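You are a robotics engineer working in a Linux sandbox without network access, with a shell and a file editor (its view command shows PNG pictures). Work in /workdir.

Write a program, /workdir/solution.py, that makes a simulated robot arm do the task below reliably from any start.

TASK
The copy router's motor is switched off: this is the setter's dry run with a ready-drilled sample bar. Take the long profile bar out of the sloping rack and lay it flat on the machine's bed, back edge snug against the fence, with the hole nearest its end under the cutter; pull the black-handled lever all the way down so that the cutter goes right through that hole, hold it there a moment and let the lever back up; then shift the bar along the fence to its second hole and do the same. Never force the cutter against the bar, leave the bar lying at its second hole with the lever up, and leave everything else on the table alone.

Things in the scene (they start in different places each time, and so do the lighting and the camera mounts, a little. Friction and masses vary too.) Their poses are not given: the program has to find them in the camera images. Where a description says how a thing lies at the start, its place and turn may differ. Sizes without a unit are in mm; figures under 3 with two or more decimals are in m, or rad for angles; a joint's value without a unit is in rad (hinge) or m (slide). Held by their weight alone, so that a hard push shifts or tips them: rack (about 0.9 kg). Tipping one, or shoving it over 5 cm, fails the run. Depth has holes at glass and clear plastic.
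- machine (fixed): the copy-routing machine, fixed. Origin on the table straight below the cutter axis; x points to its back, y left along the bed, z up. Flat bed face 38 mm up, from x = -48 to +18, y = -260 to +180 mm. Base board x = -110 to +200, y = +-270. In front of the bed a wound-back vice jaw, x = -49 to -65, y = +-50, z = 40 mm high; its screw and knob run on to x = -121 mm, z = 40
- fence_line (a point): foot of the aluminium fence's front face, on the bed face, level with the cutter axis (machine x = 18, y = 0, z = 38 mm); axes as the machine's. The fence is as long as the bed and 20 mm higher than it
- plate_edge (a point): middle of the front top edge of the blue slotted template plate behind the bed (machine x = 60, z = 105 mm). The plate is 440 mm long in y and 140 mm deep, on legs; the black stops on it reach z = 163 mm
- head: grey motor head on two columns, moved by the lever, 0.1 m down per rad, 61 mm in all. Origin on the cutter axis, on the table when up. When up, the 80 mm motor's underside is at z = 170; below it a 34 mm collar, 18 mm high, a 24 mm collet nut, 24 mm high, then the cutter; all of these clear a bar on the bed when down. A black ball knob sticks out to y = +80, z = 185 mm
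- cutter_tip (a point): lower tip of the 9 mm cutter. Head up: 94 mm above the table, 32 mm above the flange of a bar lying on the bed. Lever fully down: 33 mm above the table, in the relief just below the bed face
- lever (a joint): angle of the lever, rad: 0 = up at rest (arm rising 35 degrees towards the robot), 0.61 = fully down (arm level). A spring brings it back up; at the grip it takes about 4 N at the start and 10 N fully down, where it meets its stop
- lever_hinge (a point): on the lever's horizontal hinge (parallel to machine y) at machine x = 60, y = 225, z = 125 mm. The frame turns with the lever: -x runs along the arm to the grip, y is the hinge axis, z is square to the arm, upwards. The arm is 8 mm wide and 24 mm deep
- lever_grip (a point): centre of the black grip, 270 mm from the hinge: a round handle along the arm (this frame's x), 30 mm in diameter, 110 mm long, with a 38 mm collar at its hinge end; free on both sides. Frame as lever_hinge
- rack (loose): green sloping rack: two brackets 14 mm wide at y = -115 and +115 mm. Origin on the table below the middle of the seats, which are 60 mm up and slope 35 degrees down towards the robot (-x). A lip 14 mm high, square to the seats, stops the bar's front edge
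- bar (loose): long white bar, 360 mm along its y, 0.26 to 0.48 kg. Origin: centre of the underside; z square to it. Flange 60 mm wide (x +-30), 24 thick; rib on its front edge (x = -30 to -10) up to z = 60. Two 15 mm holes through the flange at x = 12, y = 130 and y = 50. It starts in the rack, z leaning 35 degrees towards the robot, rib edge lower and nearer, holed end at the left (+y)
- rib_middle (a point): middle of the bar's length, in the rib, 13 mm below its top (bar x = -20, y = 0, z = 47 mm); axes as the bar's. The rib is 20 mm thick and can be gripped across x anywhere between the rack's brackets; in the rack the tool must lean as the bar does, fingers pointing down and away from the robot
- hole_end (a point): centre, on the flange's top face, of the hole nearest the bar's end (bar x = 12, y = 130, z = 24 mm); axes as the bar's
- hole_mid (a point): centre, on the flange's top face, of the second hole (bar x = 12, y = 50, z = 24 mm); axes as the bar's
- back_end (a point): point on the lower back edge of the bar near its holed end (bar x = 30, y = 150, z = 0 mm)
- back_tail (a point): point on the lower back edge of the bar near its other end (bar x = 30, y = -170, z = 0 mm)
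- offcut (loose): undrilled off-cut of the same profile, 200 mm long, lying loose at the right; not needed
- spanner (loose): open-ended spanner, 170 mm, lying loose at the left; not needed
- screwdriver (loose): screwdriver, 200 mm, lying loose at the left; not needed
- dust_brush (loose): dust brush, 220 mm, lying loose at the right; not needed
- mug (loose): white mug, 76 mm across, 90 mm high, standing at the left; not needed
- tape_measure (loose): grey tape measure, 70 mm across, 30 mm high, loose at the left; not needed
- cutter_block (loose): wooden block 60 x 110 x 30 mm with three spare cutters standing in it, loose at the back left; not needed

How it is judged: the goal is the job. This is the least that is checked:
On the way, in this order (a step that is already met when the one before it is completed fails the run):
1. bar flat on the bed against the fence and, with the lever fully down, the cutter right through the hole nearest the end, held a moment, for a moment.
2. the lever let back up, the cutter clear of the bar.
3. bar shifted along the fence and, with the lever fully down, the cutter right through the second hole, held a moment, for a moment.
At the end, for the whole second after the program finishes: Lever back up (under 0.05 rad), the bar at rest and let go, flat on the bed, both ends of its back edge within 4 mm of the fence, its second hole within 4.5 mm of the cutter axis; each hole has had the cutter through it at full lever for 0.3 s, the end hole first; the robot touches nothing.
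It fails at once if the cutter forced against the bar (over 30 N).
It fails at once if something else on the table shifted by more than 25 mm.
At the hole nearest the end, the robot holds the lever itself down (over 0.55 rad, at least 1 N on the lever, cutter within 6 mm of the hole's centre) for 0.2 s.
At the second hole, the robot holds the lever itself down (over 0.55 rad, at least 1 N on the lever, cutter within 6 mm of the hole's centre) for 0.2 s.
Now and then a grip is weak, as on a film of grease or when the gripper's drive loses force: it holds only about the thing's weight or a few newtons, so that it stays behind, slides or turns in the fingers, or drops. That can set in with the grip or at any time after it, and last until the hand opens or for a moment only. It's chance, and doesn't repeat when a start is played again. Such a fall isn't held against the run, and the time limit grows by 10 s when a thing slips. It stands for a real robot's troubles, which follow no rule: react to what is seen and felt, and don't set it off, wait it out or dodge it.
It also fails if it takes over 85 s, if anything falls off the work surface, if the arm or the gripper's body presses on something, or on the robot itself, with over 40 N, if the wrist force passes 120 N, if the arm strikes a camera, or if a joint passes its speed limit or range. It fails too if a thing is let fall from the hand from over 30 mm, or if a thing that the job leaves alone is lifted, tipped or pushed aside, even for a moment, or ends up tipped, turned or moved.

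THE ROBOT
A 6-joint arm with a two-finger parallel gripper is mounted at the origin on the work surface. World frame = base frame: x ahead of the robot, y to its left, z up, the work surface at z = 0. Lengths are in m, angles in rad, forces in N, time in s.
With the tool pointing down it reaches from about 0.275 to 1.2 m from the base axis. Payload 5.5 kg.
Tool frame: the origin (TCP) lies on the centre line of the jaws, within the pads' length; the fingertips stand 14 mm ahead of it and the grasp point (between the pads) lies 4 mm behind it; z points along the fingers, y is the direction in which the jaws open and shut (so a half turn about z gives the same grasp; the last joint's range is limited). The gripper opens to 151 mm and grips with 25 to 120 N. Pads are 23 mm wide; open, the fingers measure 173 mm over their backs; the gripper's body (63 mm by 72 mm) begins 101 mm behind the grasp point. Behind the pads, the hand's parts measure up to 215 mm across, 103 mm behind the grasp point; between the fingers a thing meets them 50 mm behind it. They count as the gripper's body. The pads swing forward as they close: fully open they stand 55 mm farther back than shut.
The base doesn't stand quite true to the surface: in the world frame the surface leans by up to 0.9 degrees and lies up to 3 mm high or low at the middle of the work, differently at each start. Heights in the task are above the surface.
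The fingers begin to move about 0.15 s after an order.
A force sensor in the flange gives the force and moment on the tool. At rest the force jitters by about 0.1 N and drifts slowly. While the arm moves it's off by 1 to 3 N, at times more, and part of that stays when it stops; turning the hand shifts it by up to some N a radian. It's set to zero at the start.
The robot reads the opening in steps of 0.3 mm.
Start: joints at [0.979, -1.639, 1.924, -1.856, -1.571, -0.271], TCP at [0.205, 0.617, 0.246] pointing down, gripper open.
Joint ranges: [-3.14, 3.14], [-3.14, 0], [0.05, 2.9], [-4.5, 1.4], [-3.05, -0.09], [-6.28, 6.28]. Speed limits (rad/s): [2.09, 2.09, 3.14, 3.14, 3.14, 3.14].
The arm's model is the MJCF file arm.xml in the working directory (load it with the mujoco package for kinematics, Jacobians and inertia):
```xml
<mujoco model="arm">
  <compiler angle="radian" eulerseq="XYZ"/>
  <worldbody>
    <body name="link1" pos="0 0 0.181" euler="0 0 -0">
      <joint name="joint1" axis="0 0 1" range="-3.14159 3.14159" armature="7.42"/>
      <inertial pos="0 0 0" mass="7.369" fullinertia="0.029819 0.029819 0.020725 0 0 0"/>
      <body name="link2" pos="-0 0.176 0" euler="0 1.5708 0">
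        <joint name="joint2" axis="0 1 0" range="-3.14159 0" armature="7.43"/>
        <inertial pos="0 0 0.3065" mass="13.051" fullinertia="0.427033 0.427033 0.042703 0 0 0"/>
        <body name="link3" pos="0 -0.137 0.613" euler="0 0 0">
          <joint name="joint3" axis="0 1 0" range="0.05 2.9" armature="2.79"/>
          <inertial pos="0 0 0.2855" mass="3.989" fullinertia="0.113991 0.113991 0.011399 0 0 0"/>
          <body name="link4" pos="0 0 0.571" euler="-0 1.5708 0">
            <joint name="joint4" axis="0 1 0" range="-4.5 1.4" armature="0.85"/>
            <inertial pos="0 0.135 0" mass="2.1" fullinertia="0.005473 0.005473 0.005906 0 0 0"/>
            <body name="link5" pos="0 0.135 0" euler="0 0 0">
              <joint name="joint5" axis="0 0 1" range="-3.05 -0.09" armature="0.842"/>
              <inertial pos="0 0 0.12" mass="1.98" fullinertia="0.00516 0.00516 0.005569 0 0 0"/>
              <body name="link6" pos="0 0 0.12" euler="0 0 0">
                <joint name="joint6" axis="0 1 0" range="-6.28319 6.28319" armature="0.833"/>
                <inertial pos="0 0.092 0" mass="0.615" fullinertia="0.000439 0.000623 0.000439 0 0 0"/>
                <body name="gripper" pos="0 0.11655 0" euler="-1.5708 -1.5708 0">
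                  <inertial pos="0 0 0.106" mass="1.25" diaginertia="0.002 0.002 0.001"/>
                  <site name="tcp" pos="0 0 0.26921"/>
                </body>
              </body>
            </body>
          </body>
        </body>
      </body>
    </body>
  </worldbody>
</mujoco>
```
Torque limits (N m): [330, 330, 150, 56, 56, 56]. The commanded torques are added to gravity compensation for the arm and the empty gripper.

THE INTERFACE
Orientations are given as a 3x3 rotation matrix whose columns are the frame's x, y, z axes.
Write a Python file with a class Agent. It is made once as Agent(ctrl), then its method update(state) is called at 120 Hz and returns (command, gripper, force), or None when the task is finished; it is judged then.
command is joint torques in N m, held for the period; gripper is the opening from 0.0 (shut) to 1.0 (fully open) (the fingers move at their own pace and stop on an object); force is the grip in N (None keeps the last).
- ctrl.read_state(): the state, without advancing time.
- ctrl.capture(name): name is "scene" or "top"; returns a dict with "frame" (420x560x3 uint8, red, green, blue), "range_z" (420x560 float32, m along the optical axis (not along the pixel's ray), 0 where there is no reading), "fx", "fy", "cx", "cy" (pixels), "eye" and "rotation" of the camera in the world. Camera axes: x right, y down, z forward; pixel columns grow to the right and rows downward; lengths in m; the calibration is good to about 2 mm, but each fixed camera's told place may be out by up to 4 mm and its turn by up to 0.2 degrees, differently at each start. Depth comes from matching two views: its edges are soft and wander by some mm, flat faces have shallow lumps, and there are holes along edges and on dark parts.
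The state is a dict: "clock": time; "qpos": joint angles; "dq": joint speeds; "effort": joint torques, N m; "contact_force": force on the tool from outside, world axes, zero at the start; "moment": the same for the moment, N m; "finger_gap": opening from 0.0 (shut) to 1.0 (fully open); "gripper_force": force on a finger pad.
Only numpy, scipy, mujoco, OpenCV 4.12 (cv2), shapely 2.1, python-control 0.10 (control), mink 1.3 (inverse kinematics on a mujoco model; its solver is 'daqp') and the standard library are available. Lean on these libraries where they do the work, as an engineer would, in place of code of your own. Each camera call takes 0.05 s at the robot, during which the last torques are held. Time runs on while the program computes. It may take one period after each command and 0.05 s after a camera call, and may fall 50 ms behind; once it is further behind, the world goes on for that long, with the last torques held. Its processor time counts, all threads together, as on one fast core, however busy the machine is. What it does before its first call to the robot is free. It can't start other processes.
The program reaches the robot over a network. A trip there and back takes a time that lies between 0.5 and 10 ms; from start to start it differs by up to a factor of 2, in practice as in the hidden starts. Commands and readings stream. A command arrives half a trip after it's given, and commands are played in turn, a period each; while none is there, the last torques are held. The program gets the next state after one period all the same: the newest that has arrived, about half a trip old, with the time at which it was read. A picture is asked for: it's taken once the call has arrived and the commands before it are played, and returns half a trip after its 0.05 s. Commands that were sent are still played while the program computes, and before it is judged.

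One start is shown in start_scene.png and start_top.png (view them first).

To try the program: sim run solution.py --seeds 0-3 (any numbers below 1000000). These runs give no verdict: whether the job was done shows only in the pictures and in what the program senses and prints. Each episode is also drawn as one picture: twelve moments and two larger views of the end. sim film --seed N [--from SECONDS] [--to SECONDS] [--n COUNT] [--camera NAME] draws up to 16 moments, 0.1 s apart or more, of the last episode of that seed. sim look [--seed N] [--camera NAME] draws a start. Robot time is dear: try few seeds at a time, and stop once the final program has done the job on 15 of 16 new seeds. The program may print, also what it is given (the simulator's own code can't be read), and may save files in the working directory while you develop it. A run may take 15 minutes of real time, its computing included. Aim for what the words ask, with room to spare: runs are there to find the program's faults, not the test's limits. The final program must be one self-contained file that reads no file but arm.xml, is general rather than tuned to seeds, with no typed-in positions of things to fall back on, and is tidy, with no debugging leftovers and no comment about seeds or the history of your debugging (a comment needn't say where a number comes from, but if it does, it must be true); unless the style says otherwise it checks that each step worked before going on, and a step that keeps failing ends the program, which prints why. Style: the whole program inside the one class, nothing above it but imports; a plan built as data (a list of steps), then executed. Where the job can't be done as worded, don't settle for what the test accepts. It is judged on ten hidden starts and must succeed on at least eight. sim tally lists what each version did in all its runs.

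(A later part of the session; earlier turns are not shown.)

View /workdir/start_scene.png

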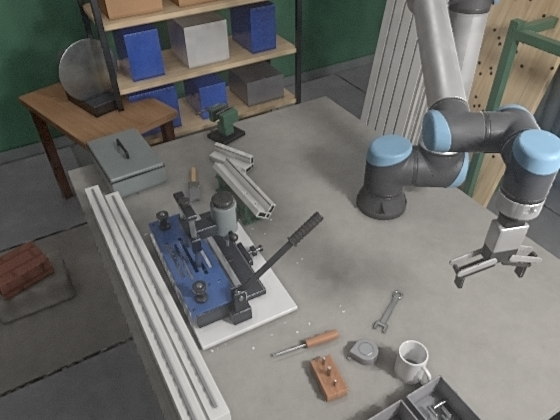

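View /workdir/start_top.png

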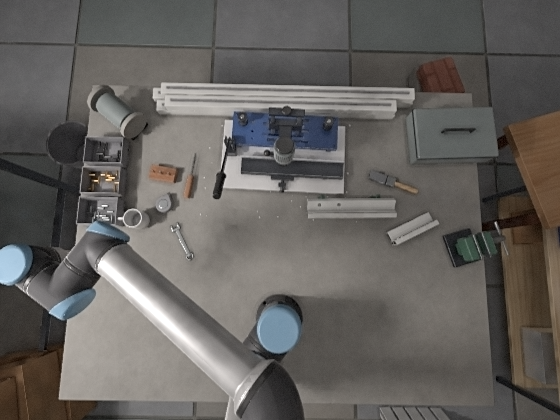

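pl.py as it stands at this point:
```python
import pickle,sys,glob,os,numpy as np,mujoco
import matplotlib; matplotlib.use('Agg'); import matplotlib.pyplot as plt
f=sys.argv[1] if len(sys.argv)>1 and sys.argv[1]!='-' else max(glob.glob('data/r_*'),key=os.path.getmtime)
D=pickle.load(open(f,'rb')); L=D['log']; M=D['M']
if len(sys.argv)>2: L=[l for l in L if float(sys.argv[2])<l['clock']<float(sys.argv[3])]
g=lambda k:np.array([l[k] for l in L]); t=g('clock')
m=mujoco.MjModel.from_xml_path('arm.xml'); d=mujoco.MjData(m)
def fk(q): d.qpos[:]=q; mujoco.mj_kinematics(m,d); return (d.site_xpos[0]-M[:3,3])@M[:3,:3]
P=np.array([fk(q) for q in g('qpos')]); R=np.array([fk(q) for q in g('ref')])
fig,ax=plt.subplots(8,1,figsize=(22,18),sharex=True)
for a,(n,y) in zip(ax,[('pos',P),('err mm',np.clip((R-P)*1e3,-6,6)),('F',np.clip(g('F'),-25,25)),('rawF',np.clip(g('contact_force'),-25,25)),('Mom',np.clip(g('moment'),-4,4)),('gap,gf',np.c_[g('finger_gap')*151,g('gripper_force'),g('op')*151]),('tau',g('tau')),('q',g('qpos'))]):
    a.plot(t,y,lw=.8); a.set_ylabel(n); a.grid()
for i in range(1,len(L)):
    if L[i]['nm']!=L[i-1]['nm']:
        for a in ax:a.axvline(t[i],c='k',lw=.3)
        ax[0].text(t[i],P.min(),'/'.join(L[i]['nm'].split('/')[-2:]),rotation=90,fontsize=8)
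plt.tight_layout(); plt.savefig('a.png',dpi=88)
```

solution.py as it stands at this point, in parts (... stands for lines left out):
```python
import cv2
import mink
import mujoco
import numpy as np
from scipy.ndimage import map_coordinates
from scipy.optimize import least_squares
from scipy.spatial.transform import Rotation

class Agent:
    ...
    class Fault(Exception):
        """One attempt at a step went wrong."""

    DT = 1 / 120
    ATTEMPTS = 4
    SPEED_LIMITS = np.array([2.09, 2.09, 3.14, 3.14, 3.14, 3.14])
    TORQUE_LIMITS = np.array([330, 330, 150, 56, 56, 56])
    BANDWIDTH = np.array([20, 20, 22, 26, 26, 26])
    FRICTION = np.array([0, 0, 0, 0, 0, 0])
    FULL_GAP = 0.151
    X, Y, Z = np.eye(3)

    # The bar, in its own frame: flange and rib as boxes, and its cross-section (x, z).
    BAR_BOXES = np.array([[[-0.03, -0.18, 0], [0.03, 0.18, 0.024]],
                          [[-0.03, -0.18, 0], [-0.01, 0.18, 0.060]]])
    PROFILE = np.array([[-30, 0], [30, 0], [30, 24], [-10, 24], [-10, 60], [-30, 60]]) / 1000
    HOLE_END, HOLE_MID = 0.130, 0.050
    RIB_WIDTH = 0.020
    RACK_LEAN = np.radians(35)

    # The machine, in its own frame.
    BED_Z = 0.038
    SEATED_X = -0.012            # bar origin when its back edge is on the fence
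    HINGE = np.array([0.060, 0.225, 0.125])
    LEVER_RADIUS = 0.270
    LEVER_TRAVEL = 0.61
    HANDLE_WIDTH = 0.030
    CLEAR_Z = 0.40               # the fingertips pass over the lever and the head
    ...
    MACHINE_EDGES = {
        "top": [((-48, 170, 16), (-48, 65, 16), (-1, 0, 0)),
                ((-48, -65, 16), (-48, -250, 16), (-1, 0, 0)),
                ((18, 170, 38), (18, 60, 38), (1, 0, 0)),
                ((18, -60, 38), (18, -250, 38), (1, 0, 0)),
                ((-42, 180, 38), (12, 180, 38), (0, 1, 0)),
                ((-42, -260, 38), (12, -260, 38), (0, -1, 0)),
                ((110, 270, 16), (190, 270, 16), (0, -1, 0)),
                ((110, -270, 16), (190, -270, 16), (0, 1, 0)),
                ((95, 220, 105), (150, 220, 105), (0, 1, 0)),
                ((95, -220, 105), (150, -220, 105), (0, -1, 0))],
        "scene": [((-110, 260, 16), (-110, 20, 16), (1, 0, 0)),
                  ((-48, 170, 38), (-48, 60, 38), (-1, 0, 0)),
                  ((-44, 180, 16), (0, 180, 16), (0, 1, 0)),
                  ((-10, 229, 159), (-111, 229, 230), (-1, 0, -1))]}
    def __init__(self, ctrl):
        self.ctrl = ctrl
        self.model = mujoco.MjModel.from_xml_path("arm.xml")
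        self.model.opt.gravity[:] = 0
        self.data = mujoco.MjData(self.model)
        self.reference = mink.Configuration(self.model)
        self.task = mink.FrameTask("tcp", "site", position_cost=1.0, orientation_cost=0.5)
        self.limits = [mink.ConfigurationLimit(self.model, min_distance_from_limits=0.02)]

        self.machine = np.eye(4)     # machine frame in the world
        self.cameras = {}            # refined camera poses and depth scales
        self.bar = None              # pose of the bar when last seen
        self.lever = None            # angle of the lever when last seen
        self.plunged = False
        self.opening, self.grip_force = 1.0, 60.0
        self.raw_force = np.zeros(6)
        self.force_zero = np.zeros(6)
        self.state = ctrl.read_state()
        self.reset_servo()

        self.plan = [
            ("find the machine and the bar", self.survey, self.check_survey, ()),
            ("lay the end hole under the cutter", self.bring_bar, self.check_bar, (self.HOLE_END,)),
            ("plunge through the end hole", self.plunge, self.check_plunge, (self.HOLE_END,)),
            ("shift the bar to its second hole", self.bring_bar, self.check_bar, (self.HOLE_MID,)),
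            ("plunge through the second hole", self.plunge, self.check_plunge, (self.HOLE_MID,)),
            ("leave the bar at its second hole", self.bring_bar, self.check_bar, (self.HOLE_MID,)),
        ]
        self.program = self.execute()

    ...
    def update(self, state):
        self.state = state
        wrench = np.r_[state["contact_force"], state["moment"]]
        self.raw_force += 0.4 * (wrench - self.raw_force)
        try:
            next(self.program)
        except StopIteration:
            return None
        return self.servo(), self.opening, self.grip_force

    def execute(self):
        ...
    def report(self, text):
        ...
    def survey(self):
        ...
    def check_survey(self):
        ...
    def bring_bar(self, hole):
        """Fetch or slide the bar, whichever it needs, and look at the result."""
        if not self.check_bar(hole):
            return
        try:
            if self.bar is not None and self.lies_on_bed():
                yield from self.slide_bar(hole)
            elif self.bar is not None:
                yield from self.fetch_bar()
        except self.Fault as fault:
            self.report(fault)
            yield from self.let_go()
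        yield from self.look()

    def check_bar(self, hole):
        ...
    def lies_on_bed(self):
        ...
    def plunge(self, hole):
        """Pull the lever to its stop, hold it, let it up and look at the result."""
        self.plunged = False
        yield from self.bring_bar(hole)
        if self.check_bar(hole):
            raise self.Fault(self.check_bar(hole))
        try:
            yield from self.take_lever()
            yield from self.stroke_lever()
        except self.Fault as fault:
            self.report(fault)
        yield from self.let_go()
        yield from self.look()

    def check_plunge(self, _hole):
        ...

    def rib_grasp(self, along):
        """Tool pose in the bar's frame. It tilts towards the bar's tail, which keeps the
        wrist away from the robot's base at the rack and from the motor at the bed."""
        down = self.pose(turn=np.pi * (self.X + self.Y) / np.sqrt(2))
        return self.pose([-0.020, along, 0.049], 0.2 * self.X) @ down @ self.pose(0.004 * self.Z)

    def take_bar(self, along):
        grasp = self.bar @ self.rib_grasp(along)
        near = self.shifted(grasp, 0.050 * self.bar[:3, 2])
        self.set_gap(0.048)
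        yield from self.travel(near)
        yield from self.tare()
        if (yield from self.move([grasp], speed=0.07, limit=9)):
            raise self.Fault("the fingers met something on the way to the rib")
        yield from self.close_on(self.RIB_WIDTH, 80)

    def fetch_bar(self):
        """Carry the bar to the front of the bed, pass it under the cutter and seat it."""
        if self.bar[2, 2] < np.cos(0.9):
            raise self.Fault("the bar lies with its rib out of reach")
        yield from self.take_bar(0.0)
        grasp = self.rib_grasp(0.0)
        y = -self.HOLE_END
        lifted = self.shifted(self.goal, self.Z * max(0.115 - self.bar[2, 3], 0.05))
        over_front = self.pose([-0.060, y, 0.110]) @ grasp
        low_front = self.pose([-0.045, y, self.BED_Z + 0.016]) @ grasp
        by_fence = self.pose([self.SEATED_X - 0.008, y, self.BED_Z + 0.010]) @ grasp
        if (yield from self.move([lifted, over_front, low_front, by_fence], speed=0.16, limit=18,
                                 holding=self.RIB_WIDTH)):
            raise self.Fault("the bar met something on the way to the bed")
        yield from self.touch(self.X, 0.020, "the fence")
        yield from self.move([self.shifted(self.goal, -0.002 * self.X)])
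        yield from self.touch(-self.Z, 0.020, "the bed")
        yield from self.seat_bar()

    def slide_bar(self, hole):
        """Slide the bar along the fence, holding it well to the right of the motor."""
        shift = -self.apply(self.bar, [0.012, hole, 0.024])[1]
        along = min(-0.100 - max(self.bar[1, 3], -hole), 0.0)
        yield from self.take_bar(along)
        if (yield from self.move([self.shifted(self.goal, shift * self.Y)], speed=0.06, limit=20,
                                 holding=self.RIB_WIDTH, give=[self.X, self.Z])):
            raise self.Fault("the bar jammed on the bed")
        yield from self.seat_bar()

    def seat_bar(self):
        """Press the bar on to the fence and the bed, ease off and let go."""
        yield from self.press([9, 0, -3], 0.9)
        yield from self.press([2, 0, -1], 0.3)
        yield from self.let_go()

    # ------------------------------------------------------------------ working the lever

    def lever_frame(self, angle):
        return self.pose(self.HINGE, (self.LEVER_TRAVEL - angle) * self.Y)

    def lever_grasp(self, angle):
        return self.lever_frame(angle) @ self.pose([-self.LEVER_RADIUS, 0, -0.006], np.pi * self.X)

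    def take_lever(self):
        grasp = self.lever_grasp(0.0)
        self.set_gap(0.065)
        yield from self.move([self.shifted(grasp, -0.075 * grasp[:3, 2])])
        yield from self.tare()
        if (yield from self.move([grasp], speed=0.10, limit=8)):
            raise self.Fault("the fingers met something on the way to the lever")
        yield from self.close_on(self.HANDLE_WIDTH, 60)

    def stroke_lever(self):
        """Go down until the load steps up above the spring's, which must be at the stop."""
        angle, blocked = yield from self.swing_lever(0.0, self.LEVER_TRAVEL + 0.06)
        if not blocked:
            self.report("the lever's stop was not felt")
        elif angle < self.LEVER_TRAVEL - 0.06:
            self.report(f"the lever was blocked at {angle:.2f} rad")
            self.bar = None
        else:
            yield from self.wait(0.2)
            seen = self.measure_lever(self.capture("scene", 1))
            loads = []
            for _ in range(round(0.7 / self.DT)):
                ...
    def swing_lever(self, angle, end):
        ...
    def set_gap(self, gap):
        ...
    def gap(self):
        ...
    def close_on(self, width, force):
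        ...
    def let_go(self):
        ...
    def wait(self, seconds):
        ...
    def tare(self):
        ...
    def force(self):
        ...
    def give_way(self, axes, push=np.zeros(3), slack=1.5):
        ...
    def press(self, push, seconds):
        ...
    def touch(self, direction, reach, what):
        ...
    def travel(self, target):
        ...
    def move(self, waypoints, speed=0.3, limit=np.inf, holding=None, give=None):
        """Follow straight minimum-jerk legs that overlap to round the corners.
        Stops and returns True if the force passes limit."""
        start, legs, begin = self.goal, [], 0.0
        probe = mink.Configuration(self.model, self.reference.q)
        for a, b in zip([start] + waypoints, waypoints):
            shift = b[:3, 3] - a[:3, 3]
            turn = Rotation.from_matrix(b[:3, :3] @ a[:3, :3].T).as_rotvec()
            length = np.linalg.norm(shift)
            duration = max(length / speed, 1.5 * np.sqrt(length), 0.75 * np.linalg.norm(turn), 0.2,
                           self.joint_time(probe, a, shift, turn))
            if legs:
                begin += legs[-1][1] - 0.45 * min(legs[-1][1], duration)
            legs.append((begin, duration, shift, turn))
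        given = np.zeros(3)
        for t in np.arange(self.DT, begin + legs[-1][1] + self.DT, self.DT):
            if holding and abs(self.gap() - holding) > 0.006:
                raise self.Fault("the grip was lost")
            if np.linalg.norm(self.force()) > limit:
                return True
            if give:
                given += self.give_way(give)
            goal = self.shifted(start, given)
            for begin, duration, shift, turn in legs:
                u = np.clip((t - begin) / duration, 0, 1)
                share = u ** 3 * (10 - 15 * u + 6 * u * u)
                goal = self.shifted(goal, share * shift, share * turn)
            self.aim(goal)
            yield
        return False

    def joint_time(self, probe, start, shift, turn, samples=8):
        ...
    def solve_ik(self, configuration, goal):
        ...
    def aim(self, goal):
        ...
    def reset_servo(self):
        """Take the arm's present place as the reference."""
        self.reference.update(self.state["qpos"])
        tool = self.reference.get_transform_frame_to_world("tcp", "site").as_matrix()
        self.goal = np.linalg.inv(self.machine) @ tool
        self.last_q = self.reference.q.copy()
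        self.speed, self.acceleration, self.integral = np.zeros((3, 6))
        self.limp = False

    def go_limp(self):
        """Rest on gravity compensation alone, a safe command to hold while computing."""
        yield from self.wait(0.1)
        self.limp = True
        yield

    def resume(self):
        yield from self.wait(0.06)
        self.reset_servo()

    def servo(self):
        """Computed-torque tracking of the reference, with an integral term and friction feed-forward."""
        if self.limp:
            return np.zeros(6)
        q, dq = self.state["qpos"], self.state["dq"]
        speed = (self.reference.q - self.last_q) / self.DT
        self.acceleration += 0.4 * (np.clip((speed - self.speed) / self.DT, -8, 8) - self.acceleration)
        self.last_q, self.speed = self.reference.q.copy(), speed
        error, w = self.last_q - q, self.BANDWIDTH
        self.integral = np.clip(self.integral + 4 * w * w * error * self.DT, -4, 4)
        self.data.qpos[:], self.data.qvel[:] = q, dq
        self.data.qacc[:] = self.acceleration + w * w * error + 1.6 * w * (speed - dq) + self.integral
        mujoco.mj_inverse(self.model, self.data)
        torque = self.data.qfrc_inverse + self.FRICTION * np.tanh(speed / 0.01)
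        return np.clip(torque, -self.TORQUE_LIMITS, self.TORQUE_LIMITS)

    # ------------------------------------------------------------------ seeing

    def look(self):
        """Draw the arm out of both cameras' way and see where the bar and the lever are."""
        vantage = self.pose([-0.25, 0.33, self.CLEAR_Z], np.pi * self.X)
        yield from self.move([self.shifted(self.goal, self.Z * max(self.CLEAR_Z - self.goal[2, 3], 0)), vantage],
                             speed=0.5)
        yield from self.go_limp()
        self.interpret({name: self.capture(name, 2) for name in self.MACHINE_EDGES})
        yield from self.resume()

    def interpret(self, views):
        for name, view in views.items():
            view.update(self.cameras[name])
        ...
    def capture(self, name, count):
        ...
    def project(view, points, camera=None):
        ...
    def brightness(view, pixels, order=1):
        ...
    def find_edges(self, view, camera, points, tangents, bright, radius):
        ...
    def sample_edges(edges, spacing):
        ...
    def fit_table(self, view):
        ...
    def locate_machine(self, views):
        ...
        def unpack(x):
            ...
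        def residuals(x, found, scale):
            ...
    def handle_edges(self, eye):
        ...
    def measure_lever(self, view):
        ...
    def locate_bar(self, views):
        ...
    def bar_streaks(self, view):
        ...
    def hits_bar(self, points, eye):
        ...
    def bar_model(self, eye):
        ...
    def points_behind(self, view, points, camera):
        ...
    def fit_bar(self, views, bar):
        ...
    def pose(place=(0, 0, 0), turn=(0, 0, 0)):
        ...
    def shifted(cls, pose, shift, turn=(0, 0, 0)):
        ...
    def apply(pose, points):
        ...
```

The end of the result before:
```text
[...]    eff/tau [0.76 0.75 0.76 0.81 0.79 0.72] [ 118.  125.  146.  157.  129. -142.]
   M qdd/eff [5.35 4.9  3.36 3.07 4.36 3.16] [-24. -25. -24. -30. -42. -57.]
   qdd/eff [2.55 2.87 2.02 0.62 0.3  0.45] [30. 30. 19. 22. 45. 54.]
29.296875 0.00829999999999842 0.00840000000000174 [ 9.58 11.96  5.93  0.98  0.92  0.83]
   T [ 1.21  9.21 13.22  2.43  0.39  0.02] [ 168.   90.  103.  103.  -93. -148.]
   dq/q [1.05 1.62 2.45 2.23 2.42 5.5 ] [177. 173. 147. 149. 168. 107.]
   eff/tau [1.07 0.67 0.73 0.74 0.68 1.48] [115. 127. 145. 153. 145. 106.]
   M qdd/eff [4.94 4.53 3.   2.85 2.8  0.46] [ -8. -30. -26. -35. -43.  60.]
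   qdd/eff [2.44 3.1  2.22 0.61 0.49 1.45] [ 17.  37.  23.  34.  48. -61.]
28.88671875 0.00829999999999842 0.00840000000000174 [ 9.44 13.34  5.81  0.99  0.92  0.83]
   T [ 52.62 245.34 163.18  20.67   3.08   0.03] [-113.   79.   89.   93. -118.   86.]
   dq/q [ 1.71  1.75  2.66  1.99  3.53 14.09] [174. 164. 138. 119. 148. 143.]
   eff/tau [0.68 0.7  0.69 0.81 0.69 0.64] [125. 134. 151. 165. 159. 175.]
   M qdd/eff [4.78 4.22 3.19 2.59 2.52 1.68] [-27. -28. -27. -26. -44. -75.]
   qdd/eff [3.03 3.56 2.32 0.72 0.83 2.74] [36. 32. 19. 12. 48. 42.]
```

```bash
cd /workdir; cat > idn2.py <<'E'
import pickle,sys,glob,os,numpy as np,mujoco
from scipy.signal import butter,filtfilt
np.set_printoptions(suppress=True,linewidth=170,precision=2)
import matplotlib; matplotlib.use('Agg'); import matplotlib.pyplot as plt
f=max(glob.glob('data/r_*'),key=os.path.getmtime); L=pickle.load(open(f,'rb'))['log']
m=mujoco.MjModel.from_xml_path('arm.xml'); m.opt.gravity[:]=0; d=mujoco.MjData(m)
g=lambda k:np.array([x[k] for x in L]); t=g('clock'); lp=lambda y:filtfilt(*butter(4,8/60),y,axis=0)
q=g('qpos'); v=lp(np.gradient(q,axis=0)*120); a=np.gradient(v,axis=0)*120; T=lp(g('tau')); I=[]
for i in range(len(t)): d.qpos[:]=q[i]; d.qvel[:]=v[i]; d.qacc[:]=a[i]; mujoco.mj_inverse(m,d); I.append(d.qfrc_inverse.copy())
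I=np.array(I); ok=np.convolve(np.r_[0,np.diff(t)>.012],np.ones(50),'same')==0; ok&=g('gripper_force')<1; ok&=t<float(sys.argv[1])
fig,ax=plt.subplots(2,3,figsize=(18,10))
dT=np.gradient(T,axis=0)*120; dq=lp(g('dq'))
for j in range(6):
    A=np.c_[I[:,j],dT[:,j],np.tanh(v[:,j]/.01),v[:,j],np.ones(len(t))]; w=np.linalg.lstsq(A[ok],T[ok,j],rcond=None)[0]
    w2=np.linalg.lstsq(np.c_[v[:,j],a[:,j]][ok],dq[ok,j],rcond=None)[0]
    print(j,'M scale %.2f delay ms %.1f coul %.2f visc %.2f off %.2f'%(w[0],w[1]*1e3,*w[2:]),'rms',(A@w-T[:,j])[ok].std().round(2),'dq lead ms',(w2[1]*1e3).round(1))
    ax.flat[j].plot(v[ok,j],(T[:,j]-A[:,:2]@w[:2])[ok],'.',ms=2); ax.flat[j].grid()
plt.tight_layout(); plt.savefig('a.png',dpi=80)
E
python idn2.py 13
```

View /workdir/a.png

```text
0 M scale 1.00 delay ms 12.1 coul 0.00 visc 5.02 off 0.00 rms 0.09 dq lead ms -0.3
1 M scale 1.01 delay ms 12.7 coul -0.03 visc 5.01 off 0.00 rms 0.2 dq lead ms -0.1
2 M scale 1.01 delay ms 12.7 coul -0.12 visc 2.07 off -0.18 rms 0.62 dq lead ms -0.3
3 M scale 1.01 delay ms 12.0 coul -0.01 visc 0.62 off 0.01 rms 0.04 dq lead ms -0.2
4 M scale 0.97 delay ms 28.6 coul -0.01 visc 0.65 off -0.00 rms 0.03 dq lead ms -0.3
5 M scale 0.99 delay ms 12.1 coul 0.00 visc 0.55 off -0.00 rms 0.01 dq lead ms -0.1
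```

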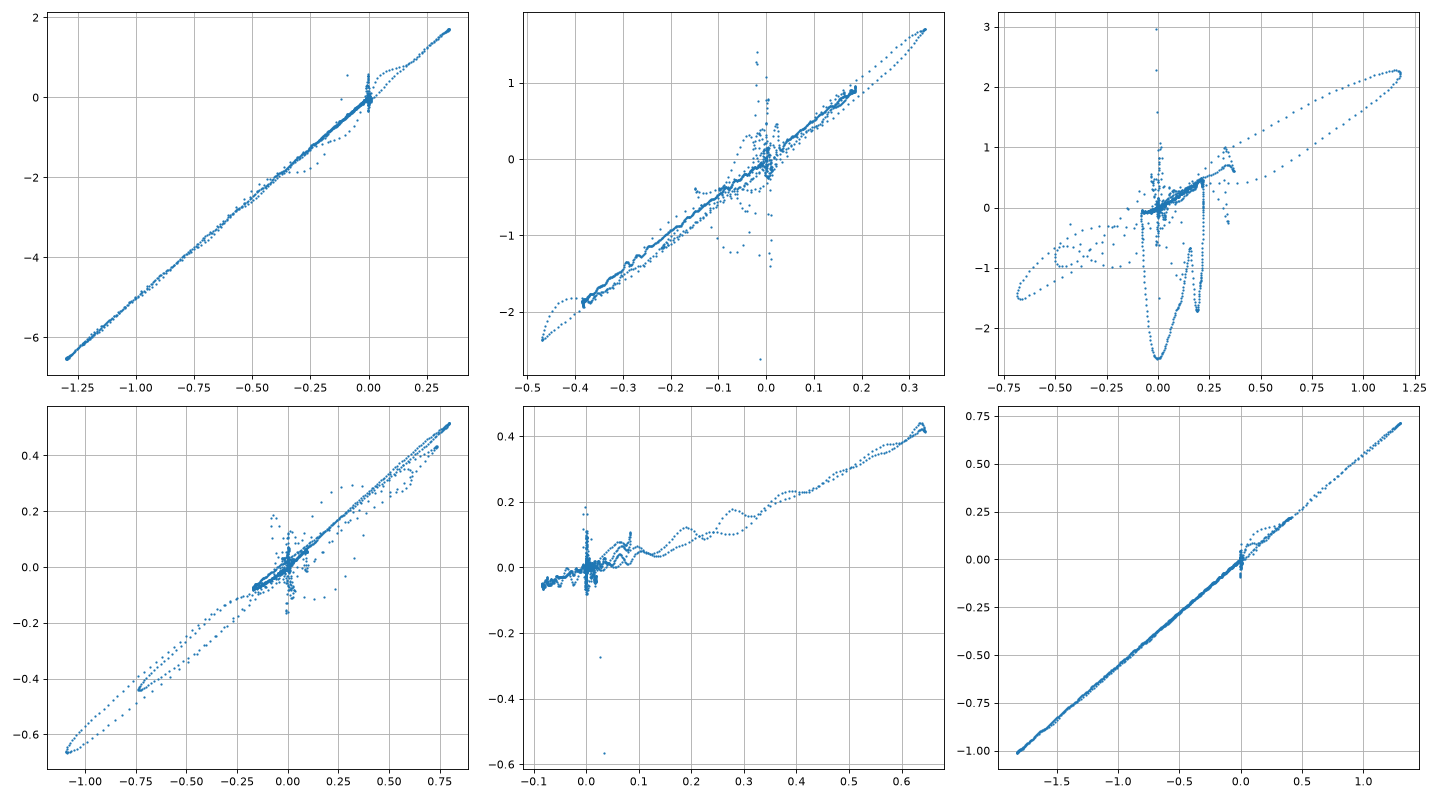

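```bash
cd /workdir; python - <<'E'
s=open('solution.py').read()
def rep(a,b,new):
    global s
    i=s.index(a); j=s.index(b,i); s=s[:i]+new+s[j:]
def r(a,b):
    global s
    assert a in s,a
    s=s.replace(a,b)
r("import cv2\n","from collections import deque\n\nimport cv2\n")
rep("    BANDWIDTH =","    FULL_GAP","""    BANDWIDTH = 16.0
    JOINT_DRAG = np.array([5, 5, 2, 0.6, 0.6, 0.55])
    NOTCH = np.array([0.45, 0.1, 0.45])     # keeps the servo from exciting the joints' flex near 30 Hz
""")
r("    RACK_LEAN =","    BAR_WEIGHT = 3.6\n    RACK_LEAN =")
r("""        self.raw_force = np.zeros(6)
        self.force_zero = np.zeros(6)
""","""        self.holding = None          # width of the thing in the hand
        self.sensed, self.sensor_zero = np.zeros((2, 3))
""")
r("""        wrench = np.r_[state["contact_force"], state["moment"]]
        self.raw_force += 0.4 * (wrench - self.raw_force)
""","""        self.sensed += 0.3 * (state["contact_force"] - self.sensed)
        self.data.qpos[:], self.data.qvel[:] = state["qpos"], state["dq"]
        mujoco.mj_forward(self.model, self.data)
""")
r("""            self.report(fault)
            yield from self.let_go()
""","""            self.report(fault)
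            yield from self.put_down()
""")
rep("    def take_bar","    # ------------------------------------------------------------------ working",'''    def take_bar(self, along):
        grasp = self.bar @ self.rib_grasp(along)
        near = self.shifted(grasp, 0.050 * self.bar[:3, 2])
        self.set_gap(0.048)
        yield from self.travel(near, self.rib_grasp(along))
        yield from self.move([grasp], speed=0.06, limit=9)
        yield from self.close_on(self.RIB_WIDTH, 80)

    def fetch_bar(self):
        """Carry the bar to the front of the bed, pass it under the cutter and seat it."""
        if self.bar[2, 2] < np.cos(0.9):
            raise self.Fault("the bar lies with its rib out of reach")
        yield from self.take_bar(0.0)
        grasp = np.linalg.inv(self.bar) @ self.goal
        lifted = self.shifted(self.goal, self.Z * max(0.105 - self.bar[2, 3], 0.04))
        over_front = self.pose([-0.055, -self.HOLE_END, 0.100])
        self.push = self.BAR_WEIGHT * self.Z
        yield from self.move([lifted, over_front @ grasp], speed=0.14, limit=18)
        grasp = yield from self.see_grasp(grasp)
        low_front = self.pose([-0.040, -self.HOLE_END, self.BED_Z + 0.016])
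        by_fence = self.pose([self.SEATED_X - 0.007, -self.HOLE_END, self.BED_Z + 0.009])
        yield from self.move([low_front @ grasp, by_fence @ grasp], speed=0.10, limit=12)
        yield from self.touch(self.X, 0.022, "the fence")
        yield from self.move([self.shifted(self.goal, -0.0015 * self.X)])
        yield from self.touch(-self.Z, 0.022, "the bed")
        yield from self.seat_bar()

    def see_grasp(self, grasp):
        """Look at the bar in the hand. Returns the tool's pose in the bar's frame."""
        yield from self.wait(0.3)
        views = {}
        for name in self.cameras:
            views[name] = self.capture(name, 1)
            yield from self.wait(0.1)
        bar, score = self.fit_bar(views, self.tool() @ np.linalg.inv(grasp))
        print("   in hand", score, (np.linalg.inv(self.tool() @ np.linalg.inv(grasp)) @ bar).round(4)[:3])
        return grasp

    def slide_bar(self, hole):
        """Shift the bar along the fence, held well to the right of the motor. It is kept just
        clear of the bed and the fence, so that their friction does not leave it short."""
        shift = -self.apply(self.bar, [0.012, hole, 0.024])[1] * self.Y
        yield from self.take_bar(min(-0.100 - max(self.bar[1, 3], -hole), 0.0))
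        clear = self.shifted(self.goal, [-0.0015, 0, 0.002])
        self.push = self.BAR_WEIGHT * self.Z
        yield from self.move([clear, self.shifted(clear, shift)], speed=0.07, limit=15)
        yield from self.touch(-self.Z, 0.012, "the bed")
        yield from self.seat_bar()

    def seat_bar(self):
        """Press the bar on to the fence and the bed, letting it square itself, and let go."""
        for push, seconds in (([4, 0, 0], 0.3), ([9, 0, -1], 0.8), ([2, 0, -1], 0.25)):
            self.push = np.array(push)
            yield from self.float_for(seconds, [self.X, self.Z], turn_about=[self.Z])
        yield from self.let_go()

    def put_down(self):
        """After a fault, lower a bar that is still in the hand on to whatever is below it."""
        if self.holding and self.gap() > self.holding / 2:
            self.holding = None
            yield from self.float_for(0.3, [self.X, self.Y])
            try:
                yield from self.touch(-self.Z, self.goal[2, 3] - 0.025, "a support", speed=0.03)
            except self.Fault as fault:
                self.report(fault)
            self.push = -self.Z
            yield from self.float_for(0.5, [self.Z])
        yield from self.let_go()

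''')
r("[-self.LEVER_RADIUS, 0, -0.006], np.pi * self.X)","[-self.LEVER_RADIUS, 0, -0.006], np.pi * self.Y)")
r("self.CLEAR_Z], np.pi * self.X)","self.CLEAR_Z], np.pi * self.Y)")
rep("        yield from self.move([self.shifted(grasp, -0.075","    def move(",'''        yield from self.move([self.shifted(grasp, -0.070 * grasp[:3, 2])])
        yield from self.move([grasp], speed=0.09, limit=9)
        yield from self.close_on(self.HANDLE_WIDTH, 60)

    def stroke_lever(self):
        """Go down until the load steps up above the spring's, which must be at the stop."""
        angle, blocked = yield from self.swing_lever(0.0, self.LEVER_TRAVEL + 0.07)
        if not blocked:
            self.report("the lever's stop was not felt")
        elif angle < self.LEVER_TRAVEL - 0.06:
            self.report(f"the lever was blocked at {angle:.2f} rad")
        else:
            yield from self.wait(0.25)
            seen = self.measure_lever(self.capture("scene", 1))
            heights = []
            for _ in range(round(0.7 / self.DT)):
                heights.append(self.tool()[2, 3])
                yield
            self.plunged = seen is not None and seen > self.LEVER_TRAVEL - 0.04 and np.ptp(heights) < 0.002
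            self.report(f"lever seen at {seen} rad, held with {-self.effort[2]:.0f} N")
        yield from self.swing_lever(angle, -0.03)

    def swing_lever(self, angle, end):
        """Lead the handle round its hinge, giving way along and across the arm.
        Returns the angle reached and whether the lever refused to go further."""
        downwards = end > angle
        rate, usual = 0.0, 0.0
        while (end - angle) * (1 if downwards else -1) > 0:
            frame = self.lever_frame(angle)
            spring = np.interp(angle, [-0.01, 0.02, self.LEVER_TRAVEL], [0, 4, 10])
            self.push = -spring * frame[:3, 2]
            load = -self.effort @ frame[:3, 2]
            if downwards:
                excess = load - spring
                if angle > 0.1 and (excess - usual > 4 or excess > 7):
                    return angle, True
                usual += (excess - usual) * self.DT / (1.0 if angle > 0.15 else 0.05)
                # Slowly where the cutter enters the hole and where the stop is due.
                wanted = np.interp(angle, [0.20, 0.30, 0.36, 0.41, 0.48, 0.59], [0.35, 0.09, 0.09, 0.25, 0.25, 0.07])
            else:
                if load < -2:
                    return angle, True
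                wanted = -np.interp(angle, [0.02, 0.16], [0.08, 0.45])
            rate += np.clip(wanted - rate, -1.2 * self.DT, 1.2 * self.DT)
            angle += rate * self.DT
            self.aim(self.lever_frame(angle) @ np.linalg.inv(frame) @ self.relaxed([frame[:3, 0], self.Y]))
            yield
        return angle, False

    # ------------------------------------------------------------------ gripper

    def set_gap(self, gap):
        self.opening = min(gap / self.FULL_GAP, 1.0)

    def gap(self):
        return self.state["finger_gap"] * self.FULL_GAP

    def close_on(self, width, force):
        """Close the fingers, letting the hand centre itself on the thing between them."""
        self.grip_force = force
        self.set_gap(0.0)
        yield from self.wait(0.25)
        yield from self.float_for(0.65, self.goal[:3, 1:3].T)
        if abs(self.gap() - width) > 0.006:
            raise self.Fault(f"the fingers closed to {self.gap() * 1e3:.0f} mm, not {width * 1e3:.0f} mm")
        self.holding = self.gap()

    def check_grip(self):
        if self.holding and self.gap() < self.holding - 0.005:
            raise self.Fault("the thing slipped out of the fingers")

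    def let_go(self):
        """Open the fingers and draw them back along their length."""
        self.holding = None
        self.set_gap(max(self.gap(), self.RIB_WIDTH) + 0.028)
        yield from self.wait(0.15)
        self.push = np.zeros(3)
        yield from self.wait(0.3)
        yield from self.move([self.shifted(self.goal, -0.055 * self.goal[:3, 2])])

    # ------------------------------------------------------------------ motion

    def wait(self, seconds):
        for _ in range(round(seconds / self.DT)):
            yield

    def tool(self):
        """The tool's measured pose."""
        pose = self.pose(self.data.site_xpos[0])
        pose[:3, :3] = self.data.site_xmat[0].reshape(3, 3)
        return np.linalg.inv(self.machine) @ pose

    def relaxed(self, axes, turn_about=(), rate=8.0):
        """The goal after one period of creeping after the tool along and about the given axes.
        The arm then applies only self.push in those directions."""
        shift, turn = [sum((axis * (axis @ error) for axis in some), np.zeros(3)) * rate * self.DT
                       for some, error in ((axes, self.deflection[:3]), (turn_about, self.deflection[3:]))]
        return self.shifted(self.goal, shift, turn)

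    def float_for(self, seconds, axes, turn_about=()):
        start = self.goal
        for _ in range(round(seconds / self.DT)):
            self.check_grip()
            if np.linalg.norm(self.goal[:3, 3] - start[:3, 3]) > 0.02:
                break
            self.aim(self.relaxed(axes, turn_about))
            yield

    def touch(self, direction, reach, what, speed=0.014):
        """Creep along direction until the bar in the hand meets something, and stay there."""
        yield from self.wait(0.15)
        before = self.effort.copy()
        for _ in range(round(reach / speed / self.DT)):
            self.check_grip()
            if (self.effort - before) @ direction > 3.5:
                self.aim(self.shifted(self.goal, direction * (direction @ (self.tool() - self.goal)[:3, 3])))
                return
            self.aim(self.shifted(self.goal, speed * self.DT * direction))
            yield
        raise self.Fault(f"{what} was not felt")

    def travel(self, target, upright):
        """Go to a pose by way of the height that clears the machine, crossing with the tool as in upright."""
        above = upright.copy()
        above[:3, 3] = [*target[:2, 3], self.CLEAR_Z]
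        risen = self.shifted(self.goal, self.Z * (self.CLEAR_Z - self.goal[2, 3]))
        yield from self.move([risen, above, target], speed=0.45)

''')
rep("    def move(","        start, legs",'''    def move(self, waypoints, speed=0.3, limit=None):
        """Follow straight minimum-jerk legs that overlap to round the corners.
        With a limit, a change of that size in the sensed force is a fault."""
        if limit:
            yield from self.wait(0.1)
        sensed_before = self.sensed.copy()
''')
r("1.5 * np.sqrt(length), 0.75","(2.6 if limit else 1.7) * np.sqrt(length), 0.75")
rep("        given = np.zeros(3)","            for begin, duration",'''        for t in np.arange(self.DT, begin + legs[-1][1] + self.DT, self.DT):
            self.check_grip()
            if limit and np.linalg.norm(self.sensed - sensed_before) > limit:
                raise self.Fault("something is in the way")
            goal = start
''')
r("""            yield
        return False
""","""            yield
""")
r("self.sensed, self.sensor_zero = np.zeros((2, 3))","self.sensed = np.zeros(3)    # smoothed reading of the force sensor")
rep("        self.last_q = self.reference.q.copy()","    def go_limp",'''        self.history = deque([self.reference.q.copy()] * 6, maxlen=6)
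        self.feedback = deque([np.zeros(6)] * 3, maxlen=3)
        self.push = np.zeros(3)          # force to apply at the tool on top of the servo's
        self.effort = np.zeros(3)        # force that the arm applies at the tool
        self.deflection = np.zeros(6)    # shift and turn of the tool from its reference
        self.limp = False

''')
r("""while computing.\"\"\"
        yield from self.wait(0.1)""","""while computing.\"\"\"
        yield from self.wait(0.25)""")
rep("    def servo(self)","    # ------------------------------------------------------------------ seeing",'''    def servo(self):
        """Computed torque with a soft spring to the reference. The feed-forward is taken from
        newer reference samples than the feedback, which makes up for the command's delay."""
        if self.limp:
            return np.zeros(6)
        self.history.appendleft(self.reference.q.copy())
        past, w = np.array(self.history), self.BANDWIDTH
        acceleration = np.clip((past[0] - 2 * past[2] + past[4]) / (2 * self.DT) ** 2, -12, 12)
        speed = (past[2] + past[3] - past[4] - past[5]) / (4 * self.DT)
        error = (past[3] + past[4]) / 2 - self.state["qpos"]
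        self.feedback.appendleft(w * w * error + 1.6 * w * (speed - self.state["dq"]))

        jacobian = np.zeros((6, 6))
        mujoco.mj_jacSite(self.model, self.data, jacobian[:3], jacobian[3:], 0)
        jacobian = np.kron(np.eye(2), self.machine[:3, :3].T) @ jacobian
        inertial, correction = np.zeros((2, 6))
        mujoco.mj_mulM(self.model, self.data, inertial, acceleration)
        mujoco.mj_mulM(self.model, self.data, correction, self.NOTCH @ np.array(self.feedback))
        correction += jacobian[:3].T @ self.push
        self.deflection = -jacobian @ error
        self.effort += 0.25 * (np.linalg.solve(jacobian.T, correction)[:3] - self.effort)
        torque = inertial + self.data.qfrc_bias + self.JOINT_DRAG * speed + correction
        return np.clip(torque, -self.TORQUE_LIMITS, self.TORQUE_LIMITS)

''')
open('solution.py','w').write(s)
E
sed -i 's/F=s.force()/F=-s.effort.copy(),defl=s.deflection.copy()/' hook.py; sed -i "s/(R-P)\*1e3/g('defl')[:,:3]*1e3/" pl.py
cat solution.py hook.py > dev.py; sim run dev.py --seeds 0; python pl.py
```

View /workdir/a.png

```text
seed 0: ran (47.97 s, 0.31 s of it while the program computed)
  peaks (forces smoothed over 0.04 s; joint_speed as a share of its limit): {'wrist_N': 23.39, 'joint_speed': 0.65}
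  printed:
       bar [-175.2 -136.8   58. ] [-35.11  -0.37   5.95] lever -0.005
    [  0.7 s] done: find the machine and the bar
       in hand 0.7357038836754861 [[ 9.992e-01  9.400e-03 -3.980e-02  2.800e-03]
     [-8.900e-03  9.999e-01  1.240e-02 -1.000e-04]
     [ 3.990e-02 -1.200e-02  9.991e-01  8.000e-04]]
       bar [ -14.3 -131.2   37. ] [-0.39 -0.34  0.02] lever -0.005
    [ 17.2 s] lay the end hole under the cutter: hole -1.0 mm off the cutter, bar 2.4 mm off the fence
       bar [ -14.4 -130.2   36.8] [-0.41 -0.53 -0.02] lever -0.01
    [ 27.0 s] lay the end hole under the cutter: hole 0.0 mm off the cutter, bar 2.5 mm off the fence
       bar [ -14.5 -130.1   36.9] [-0.41 -0.58 -0.07] lever -0.005
    [ 36.7 s] lay the end hole under the cutter: hole 0.2 mm off the cutter, bar 2.7 mm off the fence
       bar [ -14.1 -130.7   36.4] [-0.41 -0.6   0.03] lever -0.01
    [ 46.4 s] lay the end hole under the cutter: hole -0.4 mm off the cutter, bar 2.1 mm off the fence
    [ 46.4 s] giving up, could not lay the end hole under the cutter: hole -0.4 mm off the cutter, bar 2.1 mm off the fence
seed 0 drawn, picture: /workdir/pics/film_8_0.png
1 run
```

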